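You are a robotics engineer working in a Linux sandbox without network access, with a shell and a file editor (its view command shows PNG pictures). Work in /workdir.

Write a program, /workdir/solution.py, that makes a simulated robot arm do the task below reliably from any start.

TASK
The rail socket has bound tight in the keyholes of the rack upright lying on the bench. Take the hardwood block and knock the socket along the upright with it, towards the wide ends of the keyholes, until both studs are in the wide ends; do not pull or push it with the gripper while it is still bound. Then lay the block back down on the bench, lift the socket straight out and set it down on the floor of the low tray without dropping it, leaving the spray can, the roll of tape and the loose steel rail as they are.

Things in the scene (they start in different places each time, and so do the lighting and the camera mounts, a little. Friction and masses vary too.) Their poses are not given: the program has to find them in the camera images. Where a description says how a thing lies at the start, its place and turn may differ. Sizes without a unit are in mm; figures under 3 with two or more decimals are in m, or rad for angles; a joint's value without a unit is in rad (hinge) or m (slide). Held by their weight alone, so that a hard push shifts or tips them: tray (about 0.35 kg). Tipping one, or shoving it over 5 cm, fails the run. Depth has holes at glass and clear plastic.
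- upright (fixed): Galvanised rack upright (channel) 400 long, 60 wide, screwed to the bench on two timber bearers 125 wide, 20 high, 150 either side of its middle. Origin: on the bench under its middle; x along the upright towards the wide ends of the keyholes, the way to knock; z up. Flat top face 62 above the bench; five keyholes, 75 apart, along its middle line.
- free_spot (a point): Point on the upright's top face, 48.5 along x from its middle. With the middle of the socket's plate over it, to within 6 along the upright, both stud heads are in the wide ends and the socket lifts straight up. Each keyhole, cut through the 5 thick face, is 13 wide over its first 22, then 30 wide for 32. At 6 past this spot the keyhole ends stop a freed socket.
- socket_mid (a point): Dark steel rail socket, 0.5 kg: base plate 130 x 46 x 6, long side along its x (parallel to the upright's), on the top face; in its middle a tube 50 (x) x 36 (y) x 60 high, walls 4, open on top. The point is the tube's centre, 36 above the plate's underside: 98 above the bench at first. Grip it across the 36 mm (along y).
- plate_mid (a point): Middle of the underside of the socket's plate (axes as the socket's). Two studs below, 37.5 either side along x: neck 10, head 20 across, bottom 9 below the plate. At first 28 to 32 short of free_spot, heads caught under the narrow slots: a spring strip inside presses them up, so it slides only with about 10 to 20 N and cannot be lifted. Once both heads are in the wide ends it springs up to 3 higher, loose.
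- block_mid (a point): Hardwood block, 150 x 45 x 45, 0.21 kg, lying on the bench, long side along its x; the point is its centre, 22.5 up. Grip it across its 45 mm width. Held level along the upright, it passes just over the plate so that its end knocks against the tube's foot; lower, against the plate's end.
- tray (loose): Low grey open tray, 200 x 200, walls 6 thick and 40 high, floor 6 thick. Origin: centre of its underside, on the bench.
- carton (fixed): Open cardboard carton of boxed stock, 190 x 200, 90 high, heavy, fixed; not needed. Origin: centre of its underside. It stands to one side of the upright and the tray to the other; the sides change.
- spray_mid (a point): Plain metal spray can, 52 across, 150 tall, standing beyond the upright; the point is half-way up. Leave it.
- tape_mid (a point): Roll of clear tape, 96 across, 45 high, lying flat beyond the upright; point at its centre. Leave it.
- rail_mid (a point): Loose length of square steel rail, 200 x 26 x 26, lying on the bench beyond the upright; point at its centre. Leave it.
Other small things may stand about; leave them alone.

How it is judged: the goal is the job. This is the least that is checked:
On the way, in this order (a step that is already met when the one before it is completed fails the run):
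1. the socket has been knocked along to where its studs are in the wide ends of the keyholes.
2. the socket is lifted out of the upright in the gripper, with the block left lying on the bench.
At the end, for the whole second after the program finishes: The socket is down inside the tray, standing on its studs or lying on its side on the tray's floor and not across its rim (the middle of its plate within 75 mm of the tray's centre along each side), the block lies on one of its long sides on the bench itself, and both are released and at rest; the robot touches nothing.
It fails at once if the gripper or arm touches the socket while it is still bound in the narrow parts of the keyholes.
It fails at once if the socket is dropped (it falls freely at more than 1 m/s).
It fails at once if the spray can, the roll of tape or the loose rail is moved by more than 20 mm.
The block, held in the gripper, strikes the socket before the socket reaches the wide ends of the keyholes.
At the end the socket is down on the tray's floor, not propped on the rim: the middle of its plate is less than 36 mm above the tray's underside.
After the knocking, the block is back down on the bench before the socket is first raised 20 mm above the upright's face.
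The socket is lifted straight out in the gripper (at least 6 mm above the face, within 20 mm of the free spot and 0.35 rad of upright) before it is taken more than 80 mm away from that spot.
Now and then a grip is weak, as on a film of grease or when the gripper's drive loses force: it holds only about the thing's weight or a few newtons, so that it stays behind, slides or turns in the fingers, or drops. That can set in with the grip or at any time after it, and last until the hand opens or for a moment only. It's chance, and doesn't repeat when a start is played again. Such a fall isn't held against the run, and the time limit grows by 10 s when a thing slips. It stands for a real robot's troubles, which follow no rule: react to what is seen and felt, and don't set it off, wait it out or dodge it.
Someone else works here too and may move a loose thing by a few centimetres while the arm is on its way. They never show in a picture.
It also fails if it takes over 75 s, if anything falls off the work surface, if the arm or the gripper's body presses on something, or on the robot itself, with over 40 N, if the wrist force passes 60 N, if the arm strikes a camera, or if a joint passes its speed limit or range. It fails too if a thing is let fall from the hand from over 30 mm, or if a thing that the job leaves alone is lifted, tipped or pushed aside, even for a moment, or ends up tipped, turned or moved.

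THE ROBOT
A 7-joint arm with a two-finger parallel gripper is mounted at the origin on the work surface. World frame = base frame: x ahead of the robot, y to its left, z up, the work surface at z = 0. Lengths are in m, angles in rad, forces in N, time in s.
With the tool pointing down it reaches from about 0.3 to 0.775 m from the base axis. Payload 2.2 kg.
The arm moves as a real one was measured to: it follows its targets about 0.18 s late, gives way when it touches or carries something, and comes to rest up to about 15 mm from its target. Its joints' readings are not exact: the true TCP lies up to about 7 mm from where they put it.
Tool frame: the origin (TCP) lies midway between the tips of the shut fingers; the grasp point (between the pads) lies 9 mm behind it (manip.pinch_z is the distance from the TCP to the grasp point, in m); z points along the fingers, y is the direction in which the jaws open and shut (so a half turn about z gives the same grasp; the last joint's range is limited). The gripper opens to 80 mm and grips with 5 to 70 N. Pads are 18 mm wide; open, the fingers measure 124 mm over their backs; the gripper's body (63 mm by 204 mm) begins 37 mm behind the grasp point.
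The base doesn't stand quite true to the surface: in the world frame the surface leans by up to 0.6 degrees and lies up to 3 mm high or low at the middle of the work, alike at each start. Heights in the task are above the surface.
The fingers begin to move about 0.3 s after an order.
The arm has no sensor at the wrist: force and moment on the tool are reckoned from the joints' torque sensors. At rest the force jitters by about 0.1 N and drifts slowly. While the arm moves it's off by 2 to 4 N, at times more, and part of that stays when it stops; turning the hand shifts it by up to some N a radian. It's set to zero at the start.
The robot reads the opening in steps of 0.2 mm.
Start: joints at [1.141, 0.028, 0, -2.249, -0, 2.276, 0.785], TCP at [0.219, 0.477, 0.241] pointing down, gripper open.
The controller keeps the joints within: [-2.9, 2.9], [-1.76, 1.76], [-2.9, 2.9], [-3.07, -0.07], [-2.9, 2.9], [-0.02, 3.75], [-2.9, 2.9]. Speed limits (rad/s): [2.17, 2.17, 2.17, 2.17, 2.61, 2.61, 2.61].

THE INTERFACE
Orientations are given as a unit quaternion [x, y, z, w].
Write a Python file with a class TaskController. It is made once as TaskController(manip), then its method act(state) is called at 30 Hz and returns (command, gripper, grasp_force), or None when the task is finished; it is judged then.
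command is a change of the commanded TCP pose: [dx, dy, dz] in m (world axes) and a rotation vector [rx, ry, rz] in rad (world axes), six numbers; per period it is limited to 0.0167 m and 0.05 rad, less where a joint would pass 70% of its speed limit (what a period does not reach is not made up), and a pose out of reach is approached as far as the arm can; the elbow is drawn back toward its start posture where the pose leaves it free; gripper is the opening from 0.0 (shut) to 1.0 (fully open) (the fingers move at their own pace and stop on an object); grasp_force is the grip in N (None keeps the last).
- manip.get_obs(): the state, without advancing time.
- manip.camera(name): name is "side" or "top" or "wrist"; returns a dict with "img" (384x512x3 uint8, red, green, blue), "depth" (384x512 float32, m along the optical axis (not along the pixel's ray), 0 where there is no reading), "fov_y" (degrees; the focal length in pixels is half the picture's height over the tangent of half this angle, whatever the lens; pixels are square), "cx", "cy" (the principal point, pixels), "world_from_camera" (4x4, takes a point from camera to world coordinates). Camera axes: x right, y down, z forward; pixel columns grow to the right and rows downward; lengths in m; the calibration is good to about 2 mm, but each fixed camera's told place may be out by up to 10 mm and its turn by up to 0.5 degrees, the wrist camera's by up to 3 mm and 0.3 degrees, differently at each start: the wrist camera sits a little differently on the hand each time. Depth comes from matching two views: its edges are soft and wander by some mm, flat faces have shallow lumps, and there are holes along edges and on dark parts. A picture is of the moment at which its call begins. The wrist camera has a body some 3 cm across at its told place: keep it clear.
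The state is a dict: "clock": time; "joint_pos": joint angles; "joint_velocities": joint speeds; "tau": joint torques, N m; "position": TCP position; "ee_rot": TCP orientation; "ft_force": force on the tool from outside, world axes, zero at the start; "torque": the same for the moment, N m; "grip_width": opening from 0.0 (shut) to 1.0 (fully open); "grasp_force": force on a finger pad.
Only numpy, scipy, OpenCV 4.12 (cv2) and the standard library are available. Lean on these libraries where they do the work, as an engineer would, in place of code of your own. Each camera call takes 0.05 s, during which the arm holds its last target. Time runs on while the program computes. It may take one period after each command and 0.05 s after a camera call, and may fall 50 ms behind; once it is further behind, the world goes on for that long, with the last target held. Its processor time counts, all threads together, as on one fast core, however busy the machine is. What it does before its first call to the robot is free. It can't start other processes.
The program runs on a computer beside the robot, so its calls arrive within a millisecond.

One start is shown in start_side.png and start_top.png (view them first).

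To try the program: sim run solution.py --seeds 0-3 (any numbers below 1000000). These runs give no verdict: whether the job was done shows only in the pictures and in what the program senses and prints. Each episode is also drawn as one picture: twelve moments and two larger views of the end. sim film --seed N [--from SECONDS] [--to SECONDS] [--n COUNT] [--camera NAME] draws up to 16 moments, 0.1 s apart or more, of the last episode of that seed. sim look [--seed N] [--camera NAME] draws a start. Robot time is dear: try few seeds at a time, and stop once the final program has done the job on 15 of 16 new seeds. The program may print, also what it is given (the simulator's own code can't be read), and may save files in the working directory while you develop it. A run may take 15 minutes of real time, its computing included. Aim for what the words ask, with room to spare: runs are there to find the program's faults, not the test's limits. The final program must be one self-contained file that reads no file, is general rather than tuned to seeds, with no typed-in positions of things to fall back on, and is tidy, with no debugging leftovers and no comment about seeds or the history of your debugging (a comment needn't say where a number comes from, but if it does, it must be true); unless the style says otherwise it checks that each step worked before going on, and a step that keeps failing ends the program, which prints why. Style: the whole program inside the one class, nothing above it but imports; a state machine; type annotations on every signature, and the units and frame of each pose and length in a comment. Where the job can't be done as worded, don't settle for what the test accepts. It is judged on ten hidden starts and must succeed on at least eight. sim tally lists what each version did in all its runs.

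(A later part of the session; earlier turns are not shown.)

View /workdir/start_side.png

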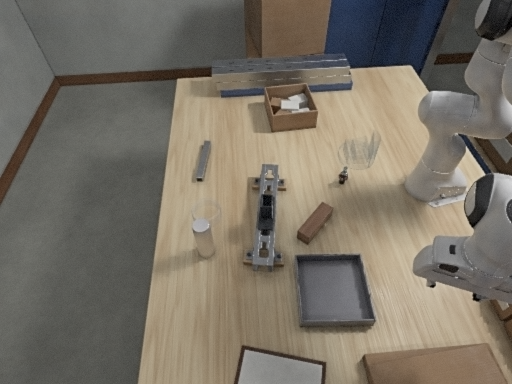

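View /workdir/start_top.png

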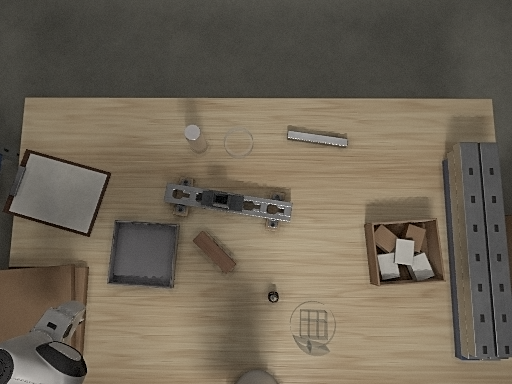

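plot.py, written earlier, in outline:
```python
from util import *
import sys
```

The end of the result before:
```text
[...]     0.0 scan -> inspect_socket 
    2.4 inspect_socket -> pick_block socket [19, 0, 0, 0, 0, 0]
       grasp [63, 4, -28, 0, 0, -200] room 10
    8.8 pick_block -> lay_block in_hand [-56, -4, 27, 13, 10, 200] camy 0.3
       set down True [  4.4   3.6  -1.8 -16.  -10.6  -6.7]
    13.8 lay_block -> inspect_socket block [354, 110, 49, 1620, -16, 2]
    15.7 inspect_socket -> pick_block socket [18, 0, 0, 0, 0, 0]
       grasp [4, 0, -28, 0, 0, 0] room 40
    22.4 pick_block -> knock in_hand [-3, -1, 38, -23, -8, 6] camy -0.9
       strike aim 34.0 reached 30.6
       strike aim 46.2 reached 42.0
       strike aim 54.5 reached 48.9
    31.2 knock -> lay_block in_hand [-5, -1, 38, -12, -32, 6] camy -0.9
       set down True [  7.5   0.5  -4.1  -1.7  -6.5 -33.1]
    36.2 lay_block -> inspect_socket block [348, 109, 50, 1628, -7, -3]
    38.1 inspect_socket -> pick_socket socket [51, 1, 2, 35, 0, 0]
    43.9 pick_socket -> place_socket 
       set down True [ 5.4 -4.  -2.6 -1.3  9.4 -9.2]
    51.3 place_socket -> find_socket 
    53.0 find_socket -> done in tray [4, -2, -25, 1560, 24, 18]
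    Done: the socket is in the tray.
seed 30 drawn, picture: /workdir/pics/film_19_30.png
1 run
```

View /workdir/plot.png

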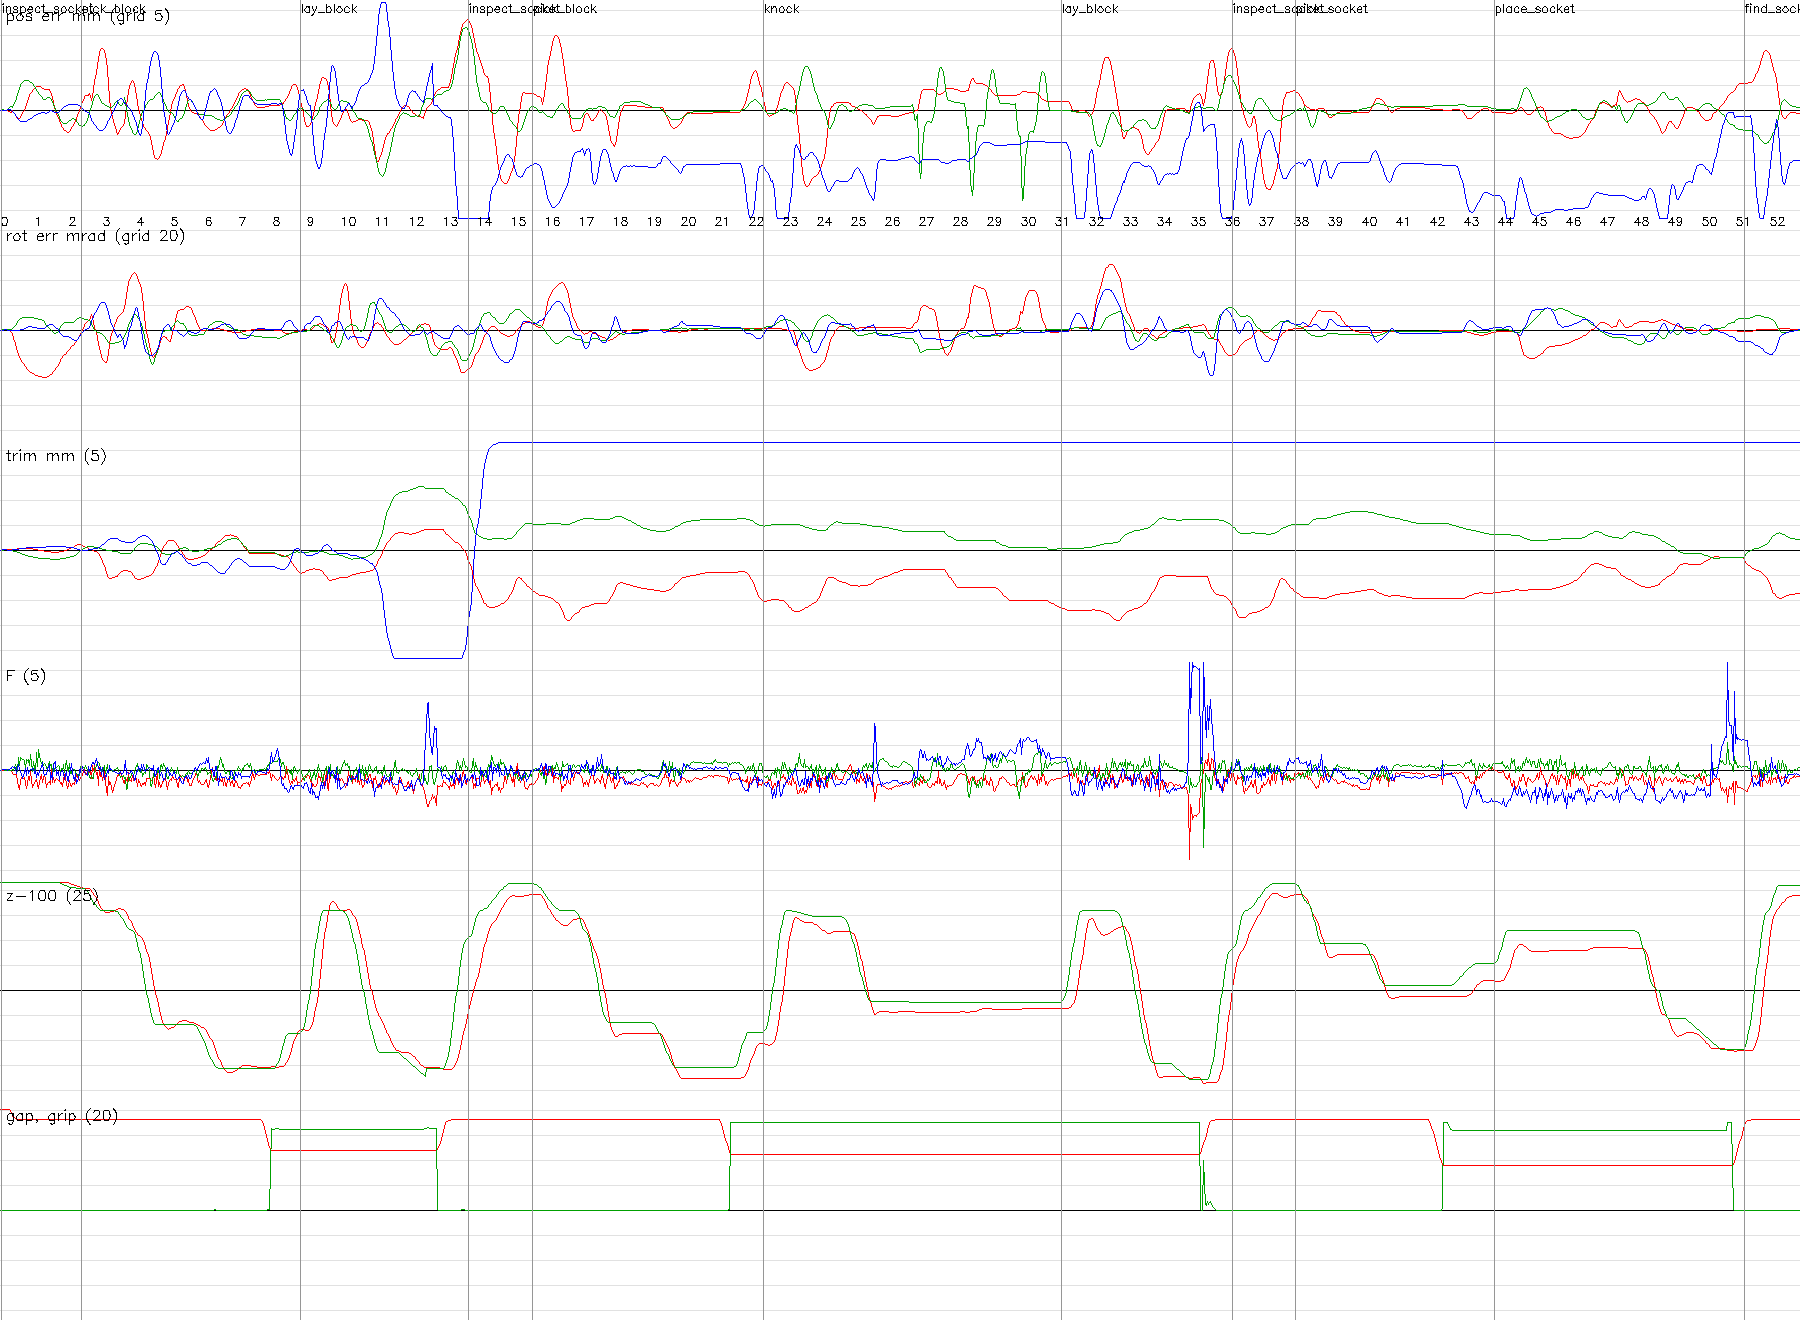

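```bash
cd /workdir; python3 plot.py runs/15001_10084 0 15; python3 -c "
from plot import *
np.set_printoptions(precision=2,suppress=True,linewidth=200)
L=load('runs/15001_10084')
for l in L[::3]:
    if 9.8<l['clock']<14.8: print(round(l['clock'],2),l['joint_pos'],l['joint_velocities'],np.hypot(*l['pose'][:2]).round(3),l['pose'][2:])
"
```

View /workdir/plot.png

```text
9.88 [ 0.27 -0.25 -0.   -2.79  0.02  2.69 -0.79] [-0.02 -0.21  0.19 -0.15 -0.02 -0.62  0.75] 0.405 [ 0.19  1.82 -0.01 -0.15]
9.98 [ 0.27 -0.27  0.02 -2.81  0.02  2.62 -0.71] [-0.   -0.23  0.21 -0.12  0.   -0.71  0.81] 0.388 [ 0.18  1.76 -0.01 -0.09]
10.13 [ 0.27 -0.31  0.04 -2.82  0.02  2.53 -0.61] [ 0.   -0.23  0.1  -0.09  0.   -0.39  0.48] 0.367 [ 0.18  1.68 -0.   -0.02]
10.23 [ 0.26 -0.33  0.05 -2.83  0.02  2.51 -0.57] [-0.02 -0.07  0.05 -0.07 -0.    0.    0.28] 0.361 [ 0.18  1.65  0.   -0.01]
10.33 [ 0.26 -0.33  0.05 -2.84  0.02  2.52 -0.55] [-0.03  0.08  0.04 -0.07  0.    0.19  0.18] 0.359 [ 0.18  1.63  0.   -0.01]
10.43 [ 0.26 -0.31  0.06 -2.85  0.02  2.55 -0.53] [ 0.    0.2   0.08 -0.12  0.    0.46  0.15] 0.36 [ 0.17  1.62  0.   -0.02]
10.53 [ 0.26 -0.28  0.07 -2.86  0.02  2.61 -0.51] [-0.    0.36  0.15 -0.15 -0.    0.7   0.21] 0.361 [ 0.16  1.61  0.   -0.03]
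10.63 [ 0.26 -0.24  0.09 -2.88  0.01  2.69 -0.49] [-0.02  0.52  0.21 -0.15 -0.18  0.89  0.37] 0.363 [ 0.15  1.61 -0.   -0.05]
10.73 [ 0.25 -0.18  0.11 -2.89 -0.03  2.78 -0.43] [-0.15  0.67  0.26 -0.11 -0.68  1.    0.73] 0.365 [ 0.13  1.61  0.   -0.08]
10.83 [ 0.23 -0.11  0.14 -2.9  -0.13  2.88 -0.33] [-0.27  0.74  0.18 -0.01 -1.41  0.89  1.23] 0.367 [ 0.11  1.61  0.02 -0.11]
10.93 [ 0.2  -0.04  0.15 -2.9  -0.29  2.96 -0.2 ] [-0.23  0.61 -0.01  0.   -1.72  0.67  1.43] 0.366 [ 0.1   1.62  0.02 -0.12]
11.03 [ 0.19  0.01  0.13 -2.89 -0.47  3.02 -0.05] [-0.    0.47 -0.29  0.1  -1.81  0.44  1.5 ] 0.363 [ 0.08  1.62  0.02 -0.13]
11.13 [ 0.2   0.06  0.09 -2.87 -0.65  3.05  0.1 ] [ 0.25  0.42 -0.58  0.24 -1.84  0.31  1.55] 0.363 [ 0.08  1.62  0.01 -0.15]
11.23 [ 0.25  0.1   0.02 -2.84 -0.84  3.08  0.26] [ 0.61  0.44 -0.85  0.35 -1.8   0.29  1.62] 0.367 [ 0.07  1.62  0.01 -0.16]
11.33 [ 0.32  0.15 -0.07 -2.81 -1.    3.11  0.42] [ 0.77  0.46 -0.88  0.37 -1.44  0.27  1.44] 0.37 [ 0.06  1.61  0.   -0.18]
11.43 [ 0.39  0.19 -0.16 -2.77 -1.12  3.14  0.55] [ 0.74  0.43 -0.74  0.34 -1.03  0.22  1.13] 0.373 [ 0.05  1.61 -0.   -0.18]
11.53 [ 0.46  0.23 -0.22 -2.74 -1.21  3.15  0.64] [ 0.59  0.34 -0.54  0.27 -0.64  0.15  0.77] 0.375 [ 0.05  1.6  -0.   -0.18]
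11.63 [ 0.51  0.26 -0.26 -2.72 -1.26  3.17  0.7 ] [ 0.43  0.22 -0.37  0.19 -0.38  0.09  0.49] 0.378 [ 0.04  1.6   0.   -0.19]
11.73 [ 0.55  0.27 -0.3  -2.7  -1.29  3.17  0.74] [ 0.31  0.12 -0.28  0.12 -0.27  0.08  0.32] 0.38 [ 0.04  1.6   0.   -0.19]
11.83 [ 0.57  0.28 -0.32 -2.7  -1.31  3.18  0.77] [ 0.25  0.06 -0.26  0.07 -0.28  0.08  0.28] 0.381 [ 0.04  1.6   0.   -0.19]
11.93 [ 0.6   0.29 -0.35 -2.69 -1.35  3.19  0.81] [ 0.28  0.08 -0.32  0.09 -0.47  0.13  0.45] 0.381 [ 0.04  1.61  0.   -0.2 ]
12.03 [ 0.63  0.3  -0.38 -2.68 -1.4   3.21  0.86] [ 0.26  0.13 -0.29  0.12 -0.56  0.14  0.56] 0.381 [ 0.04  1.61 -0.   -0.2 ]
12.13 [ 0.65  0.31 -0.41 -2.66 -1.46  3.22  0.92] [ 0.2   0.18 -0.2   0.18 -0.69  0.12  0.72] 0.38 [ 0.03  1.61 -0.   -0.2 ]
12.23 [ 0.66  0.33 -0.42 -2.64 -1.54  3.23  1.  ] [ 0.01  0.19  0.01  0.24 -0.78  0.03  0.8 ] 0.379 [ 0.03  1.61 -0.   -0.2 ]
12.33 [ 0.66  0.35 -0.41 -2.62 -1.61  3.23  1.07] [-0.16  0.17  0.21  0.23 -0.66 -0.    0.69] 0.379 [ 0.03  1.62  0.   -0.2 ]
12.43 [ 0.63  0.37 -0.38 -2.6  -1.67  3.23  1.14] [-0.39  0.14  0.43  0.19 -0.49 -0.06  0.5 ] 0.38 [ 0.02  1.62  0.   -0.2 ]
12.53 [ 0.58  0.37 -0.33 -2.58 -1.71  3.22  1.17] [-0.52 -0.    0.48  0.1  -0.39 -0.07  0.31] 0.382 [ 0.02  1.62 -0.01 -0.2 ]
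12.63 [ 0.53  0.37 -0.29 -2.57 -1.74  3.22  1.19] [-0.36 -0.01  0.28  0.01  0.04 -0.01  0.01] 0.383 [ 0.02  1.62 -0.02 -0.2 ]
12.73 [ 0.52  0.37 -0.27 -2.57 -1.73  3.21  1.19] [-0.11  0.    0.11  0.    0.17 -0.06 -0.1 ] 0.384 [ 0.02  1.61 -0.02 -0.2 ]
12.83 [ 0.5   0.37 -0.26 -2.57 -1.72  3.21  1.18] [-0.15 -0.01  0.16  0.    0.07 -0.07 -0.06] 0.385 [ 0.02  1.6  -0.02 -0.2 ]
12.93 [ 0.49  0.37 -0.24 -2.57 -1.71  3.2   1.17] [-0.17  0.01  0.21  0.    0.05 -0.14 -0.04] 0.386 [ 0.02  1.6  -0.02 -0.2 ]
13.03 [ 0.47  0.37 -0.22 -2.57 -1.71  3.18  1.17] [-0.17 -0.    0.2   0.    0.02 -0.1  -0.03] 0.386 [ 0.02  1.6  -0.01 -0.2 ]
13.13 [ 0.45  0.37 -0.2  -2.57 -1.71  3.18  1.17] [-0.17 -0.    0.18 -0.    0.02 -0.07 -0.05] 0.387 [ 0.02  1.6  -0.01 -0.2 ]
13.23 [ 0.44  0.37 -0.19 -2.58 -1.68  3.17  1.14] [-0.12 -0.01  0.1  -0.07  0.67 -0.02 -0.69] 0.388 [ 0.02  1.6  -0.01 -0.2 ]
13.33 [ 0.42  0.36 -0.18 -2.59 -1.57  3.17  1.03] [-0.19 -0.18  0.22 -0.25  1.44 -0.07 -1.39] 0.392 [ 0.02  1.6  -0.01 -0.2 ]
13.43 [ 0.4   0.33 -0.14 -2.62 -1.41  3.16  0.87] [-0.37 -0.41  0.49 -0.38  1.75 -0.18 -1.62] 0.396 [ 0.03  1.59 -0.02 -0.19]
13.53 [ 0.35  0.28 -0.08 -2.67 -1.23  3.13  0.71] [-0.49 -0.58  0.67 -0.44  1.82 -0.24 -1.66] 0.401 [ 0.04  1.58 -0.02 -0.2 ]
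13.63 [ 0.3   0.22 -0.01 -2.71 -1.05  3.11  0.54] [-0.48 -0.65  0.71 -0.44  1.82 -0.27 -1.66] 0.404 [ 0.06  1.58 -0.03 -0.2 ]
13.73 [ 0.26  0.15  0.06 -2.75 -0.86  3.08  0.38] [-0.32 -0.66  0.6  -0.4   1.83 -0.27 -1.59] 0.404 [ 0.07  1.58 -0.02 -0.2 ]
13.88 [ 0.24  0.05  0.12 -2.81 -0.61  3.04  0.16] [-0.   -0.59  0.25 -0.31  1.29 -0.29 -1.13] 0.401 [ 0.09  1.59 -0.02 -0.2 ]
13.98 [ 0.25 -0.    0.13 -2.84 -0.48  3.01  0.05] [ 0.19 -0.61 -0.   -0.27  1.28 -0.4  -1.14] 0.396 [ 0.11  1.59 -0.01 -0.2 ]
14.08 [ 0.28 -0.07  0.13 -2.86 -0.37  2.96 -0.05] [ 0.31 -0.67 -0.1  -0.16  0.97 -0.54 -0.84] 0.392 [ 0.12  1.6   0.   -0.19]
14.18 [ 0.31 -0.13  0.12 -2.87 -0.29  2.9  -0.12] [ 0.3  -0.64 -0.13 -0.09  0.56 -0.51 -0.48] 0.389 [ 0.13  1.61  0.01 -0.2 ]
14.28 [ 0.34 -0.19  0.1  -2.88 -0.25  2.86 -0.16] [ 0.25 -0.52 -0.16 -0.05  0.34 -0.45 -0.34] 0.388 [ 0.15  1.61  0.01 -0.2 ]
14.38 [ 0.36 -0.23  0.08 -2.88 -0.22  2.82 -0.2 ] [ 0.14 -0.28 -0.28  0.03  0.25 -0.31 -0.44] 0.387 [ 0.16  1.62  0.01 -0.2 ]
14.48 [ 0.36 -0.24  0.05 -2.86 -0.2   2.79 -0.25] [-0.    0.08 -0.4   0.27  0.23 -0.25 -0.63] 0.391 [ 0.17  1.62  0.01 -0.19]
14.58 [ 0.36 -0.22 -0.   -2.82 -0.17  2.76 -0.32] [-0.    0.3  -0.51  0.57  0.35 -0.43 -0.84] 0.401 [ 0.17  1.62  0.01 -0.18]
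14.68 [ 0.36 -0.18 -0.05 -2.75 -0.13  2.71 -0.41] [-0.1   0.47 -0.45  0.85  0.39 -0.59 -0.91] 0.419 [ 0.18  1.62  0.01 -0.15]
14.78 [ 0.34 -0.13 -0.09 -2.66 -0.09  2.64 -0.5 ] [-0.19  0.61 -0.34  1.02  0.35 -0.68 -0.86] 0.443 [ 0.18  1.62  0.01 -0.12]
```

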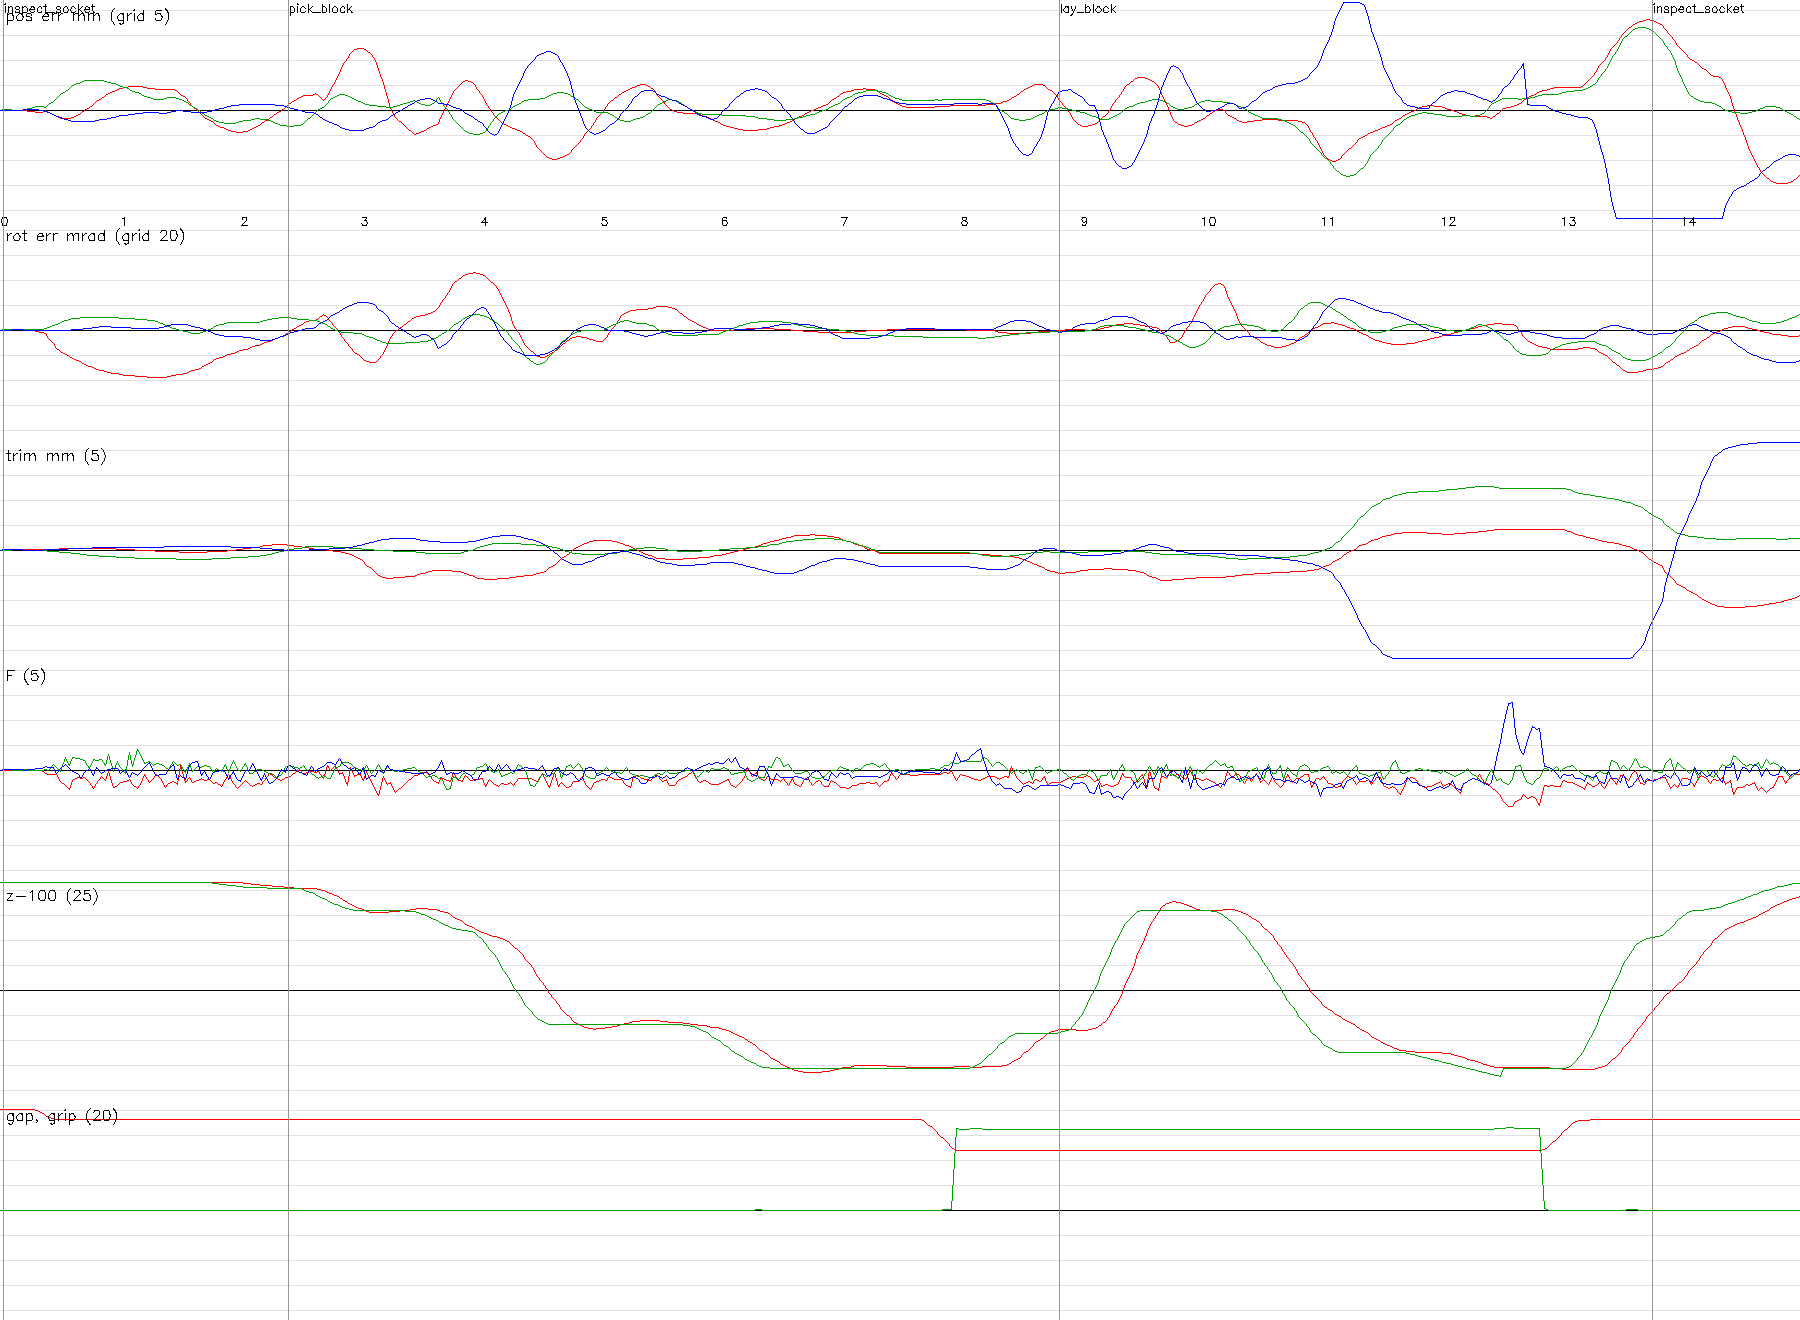

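```bash
cd /workdir; python3 -c "
from plot import *
np.set_printoptions(precision=2,suppress=True,linewidth=200)
L=load('runs/15001_10084')
for l in L[::8]:
    if 3.8<l['clock']<9.5 or 17<l['clock']<22.5 or 32.5<l['clock']<36.5: print(round(l['clock'],2),l['joint_pos'],abs(l['joint_velocities']).max().round(2),np.hypot(*l['pose'][:2]).round(3),l['pose'][2:],l['ft_force'])
"
```

```text
4.02 [ 0.4  -0.14 -0.18 -2.79 -0.04  2.83 -0.9 ] 0.58 0.418 [ 0.16  1.94  0.01 -0.18] [-1.61  0.71 -0.2 ]
4.28 [ 0.42 -0.11 -0.17 -2.83  0.03  2.95 -0.89] 0.59 0.412 [ 0.14  1.9  -0.01 -0.22] [-3.04 -0.76 -0.25]
4.55 [ 0.42  0.04 -0.09 -2.83  0.37  3.09 -1.12] 1.26 0.407 [ 0.1   1.87 -0.02 -0.22] [-2.43 -1.31 -0.84]
4.82 [ 0.33  0.18  0.04 -2.78  0.48  3.18 -1.22] 0.31 0.409 [ 0.07  1.89  0.   -0.2 ] [-2.28  1.39 -2.03]
5.08 [ 0.31  0.21  0.03 -2.76  0.47  3.18 -1.23] 0.24 0.417 [ 0.06  1.89  0.   -0.21] [-1.31 -0.07 -1.15]
5.35 [ 0.33  0.19  0.01 -2.76  0.44  3.16 -1.23] 0.04 0.42 [ 0.07  1.91  0.01 -0.21] [-1.78 -1.18 -2.69]
5.62 [ 0.28  0.19  0.07 -2.77  0.44  3.17 -1.22] 0.21 0.416 [ 0.07  1.91 -0.   -0.21] [-3.06 -0.68 -1.42]
5.93 [ 0.26  0.2   0.08 -2.77  0.44  3.18 -1.21] 0.08 0.414 [ 0.06  1.89 -0.   -0.21] [-2.81  0.22  1.08]
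6.2 [ 0.24  0.25  0.09 -2.76  0.4   3.22 -1.18] 0.3 0.415 [ 0.05  1.89  0.01 -0.2 ] [-1.51 -0.28  0.01]
6.47 [ 0.2   0.34  0.12 -2.73  0.36  3.28 -1.16] 0.33 0.42 [ 0.03  1.89  0.01 -0.2 ] [-1.99  2.43 -0.6 ]
6.73 [ 0.18  0.39  0.13 -2.7   0.32  3.3  -1.13] 0.12 0.424 [ 0.02  1.89  0.   -0.2 ] [-1.59 -0.38 -2.  ]
7.0 [ 0.18  0.38  0.13 -2.7   0.3   3.3  -1.11] 0.07 0.428 [ 0.02  1.89  0.   -0.21] [-3.55  0.67 -0.52]
7.27 [ 0.18  0.37  0.13 -2.7   0.28  3.29 -1.09] 0.08 0.43 [ 0.02  1.89 -0.   -0.21] [-2.62  1.34 -1.2 ]
7.53 [ 0.17  0.37  0.13 -2.71  0.25  3.29 -1.07] 0.09 0.426 [ 0.02  1.89 -0.   -0.2 ] [-0.89 -0.81 -0.84]
7.8 [ 0.17  0.37  0.12 -2.71  0.23  3.29 -1.06] 0.08 0.426 [ 0.02  1.89 -0.   -0.2 ] [-0.85  0.19 -0.61]
8.07 [ 0.17  0.37  0.12 -2.71  0.21  3.29 -1.04] 0.07 0.426 [ 0.02  1.89 -0.   -0.21] [-1.3   1.7   2.19]
8.33 [ 0.17  0.37  0.11 -2.71  0.2   3.28 -1.03] 0.12 0.426 [ 0.02  1.89 -0.   -0.2 ] [-1.95  1.43 -2.64]
8.6 [ 0.2   0.29  0.08 -2.72  0.19  3.21 -1.02] 0.39 0.429 [ 0.04  1.89 -0.   -0.2 ] [-2.62 -1.81 -3.63]
8.92 [ 0.22  0.22  0.07 -2.76  0.17  3.18 -1.  ] 0.07 0.424 [ 0.06  1.89  0.   -0.21] [-1.57 -1.68 -3.78]
9.18 [ 0.24  0.2   0.04 -2.76  0.15  3.16 -0.98] 0.4 0.422 [ 0.07  1.89  0.   -0.2 ] [-3.37 -1.13 -4.9 ]
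9.45 [ 0.27 -0.   -0.01 -2.76  0.05  2.95 -0.91] 0.99 0.431 [ 0.13  1.9   0.   -0.2 ] [-2.6  -0.77 -2.52]
17.12 [ 0.29 -0.28  0.01 -2.82  0.02  2.55 -0.55] 0.24 0.367 [ 0.17  1.62 -0.01 -0.01] [-1.79 -0.15  0.7 ]
17.38 [ 0.29 -0.2   0.01 -2.82  0.02  2.64 -0.54] 0.3 0.371 [ 0.15  1.61 -0.01 -0.01] [-0.69  0.05 -1.11]
17.65 [ 0.29 -0.1   0.01 -2.82  0.02  2.74 -0.53] 0.61 0.373 [ 0.12  1.61 -0.01 -0.01] [-2.76 -0.31  1.4 ]
17.92 [ 0.29  0.07  0.01 -2.83  0.02  2.91 -0.53] 0.6 0.368 [ 0.07  1.6  -0.01 -0.01] [-0.94 -0.39  0.32]
18.18 [ 0.29  0.14  0.01 -2.8   0.01  2.95 -0.53] 0.07 0.37 [ 0.05  1.61 -0.   -0.  ] [-2.22 -1.19 -0.67]
18.45 [ 0.29  0.14  0.01 -2.8   0.    2.95 -0.52] 0.03 0.375 [ 0.06  1.61 -0.   -0.01] [-2.78 -0.57 -2.83]
18.72 [ 0.29  0.14  0.01 -2.8  -0.    2.95 -0.52] 0.01 0.374 [ 0.06  1.61 -0.   -0.01] [-2.83 -0.05 -1.66]
18.98 [ 0.29  0.14  0.01 -2.8  -0.    2.95 -0.52] 0.01 0.374 [ 0.06  1.61 -0.   -0.01] [-2.96 -0.9  -1.3 ]
19.3 [ 0.29  0.14  0.01 -2.8  -0.01  2.94 -0.52] 0.0 0.374 [ 0.06  1.61 -0.   -0.01] [-2.85 -1.42 -1.34]
19.57 [ 0.29  0.17  0.01 -2.8  -0.01  2.97 -0.52] 0.28 0.372 [ 0.05  1.61 -0.   -0.01] [-0.29  1.26  1.01]
19.83 [ 0.29  0.26  0.   -2.78 -0.01  3.05 -0.52] 0.35 0.369 [ 0.02  1.61 -0.   -0.  ] [-1.91 -2.05  0.29]
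20.1 [ 0.29  0.31  0.   -2.76 -0.01  3.08 -0.52] 0.03 0.372 [ 0.01  1.61 -0.    0.  ] [-1.68 -0.61  1.23]
20.37 [ 0.29  0.31  0.   -2.76 -0.01  3.08 -0.52] 0.01 0.373 [ 0.01  1.61 -0.   -0.  ] [-1.89  1.64  0.18]
20.63 [ 0.29  0.31  0.   -2.76 -0.01  3.08 -0.52] 0.0 0.373 [ 0.01  1.61 -0.   -0.  ] [-1.75  1.39  0.18]
20.9 [ 0.29  0.31  0.   -2.76 -0.01  3.08 -0.52] 0.0 0.373 [ 0.01  1.61 -0.   -0.  ] [-1.15  1.41  0.3 ]
21.17 [ 0.29  0.31  0.   -2.76 -0.01  3.08 -0.52] 0.0 0.373 [ 0.01  1.61 -0.   -0.  ] [-1.16  1.58  0.43]
21.43 [ 0.29  0.31  0.   -2.76 -0.01  3.08 -0.52] 0.0 0.373 [ 0.01  1.61 -0.   -0.  ] [-2.12  1.21 -0.  ]
21.7 [ 0.3   0.31  0.   -2.76 -0.01  3.08 -0.52] 0.0 0.373 [ 0.01  1.61 -0.   -0.  ] [-1.73  1.42 -0.69]
21.97 [ 0.3   0.29  0.   -2.76 -0.01  3.06 -0.52] 0.26 0.376 [ 0.02  1.61 -0.   -0.01] [-1.36  0.45 -3.96]
22.23 [ 0.3   0.21  0.   -2.77 -0.01  2.99 -0.52] 0.24 0.381 [ 0.04  1.61 -0.   -0.01] [-2.01 -0.45 -1.42]
32.67 [ 0.14 -0.13  0.08 -2.7  -0.01  2.53 -0.67] 0.74 0.4 [0.16 1.68 0.02 0.03] [-2.75  0.8  -1.78]
32.98 [ 0.2  -0.29  0.11 -2.84  0.04  2.55 -0.6 ] 0.19 0.355 [0.16 1.66 0.01 0.01] [-2.55  1.48  0.34]
33.25 [ 0.2  -0.24  0.11 -2.87  0.04  2.65 -0.58] 0.55 0.357 [ 0.15  1.64  0.   -0.02] [-1.66  0.97 -3.17]
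33.52 [ 0.2  -0.06  0.11 -2.87  0.    2.82 -0.53] 0.78 0.356 [ 0.1   1.63  0.   -0.01] [-2.9   0.24 -0.52]
33.78 [ 0.21  0.14  0.07 -2.86 -0.16  3.   -0.41] 0.72 0.351 [ 0.05  1.63  0.01 -0.01] [-1.49  2.63 -2.39]
34.05 [ 0.28  0.29 -0.01 -2.81 -0.21  3.08 -0.36] 0.22 0.354 [0.01 1.62 0.02 0.  ] [-2.38  0.28 -3.87]
34.32 [ 0.3   0.29 -0.03 -2.79 -0.21  3.08 -0.36] 0.11 0.36 [ 0.01  1.63  0.02 -0.  ] [-3.59  0.61 -4.41]
34.58 [ 0.32  0.29 -0.04 -2.79 -0.21  3.08 -0.36] 0.04 0.36 [ 0.01  1.63  0.02 -0.01] [-2.99  0.14 -4.18]
34.85 [ 0.33  0.29 -0.05 -2.79 -0.21  3.08 -0.36] 0.04 0.36 [ 0.01  1.63  0.03 -0.01] [-3.44 -0.45 -2.43]
35.12 [ 0.35  0.3  -0.07 -2.79 -0.21  3.12 -0.36] 0.06 0.363 [ 0.01  1.63  0.02 -0.02] [-9.11 -3.27 20.7 ]
35.38 [ 0.35  0.33 -0.07 -2.79 -0.21  3.13 -0.36] 0.18 0.361 [ 0.01  1.63  0.02 -0.02] [ -0.51 -15.4   76.93]
35.65 [ 0.35  0.33 -0.08 -2.78 -0.2   3.14 -0.36] 0.13 0.37 [ 0.01  1.62  0.02 -0.04] [ 1.93 -0.25  5.99]
35.92 [ 0.35  0.26 -0.05 -2.78 -0.17  3.02 -0.36] 0.71 0.365 [0.02 1.62 0.04 0.01] [-3.69  1.91 -4.49]
36.18 [ 0.34  0.01 -0.02 -2.79 -0.11  2.78 -0.41] 1.03 0.374 [0.09 1.61 0.04 0.01] [-1.22  1.55  0.67]
```

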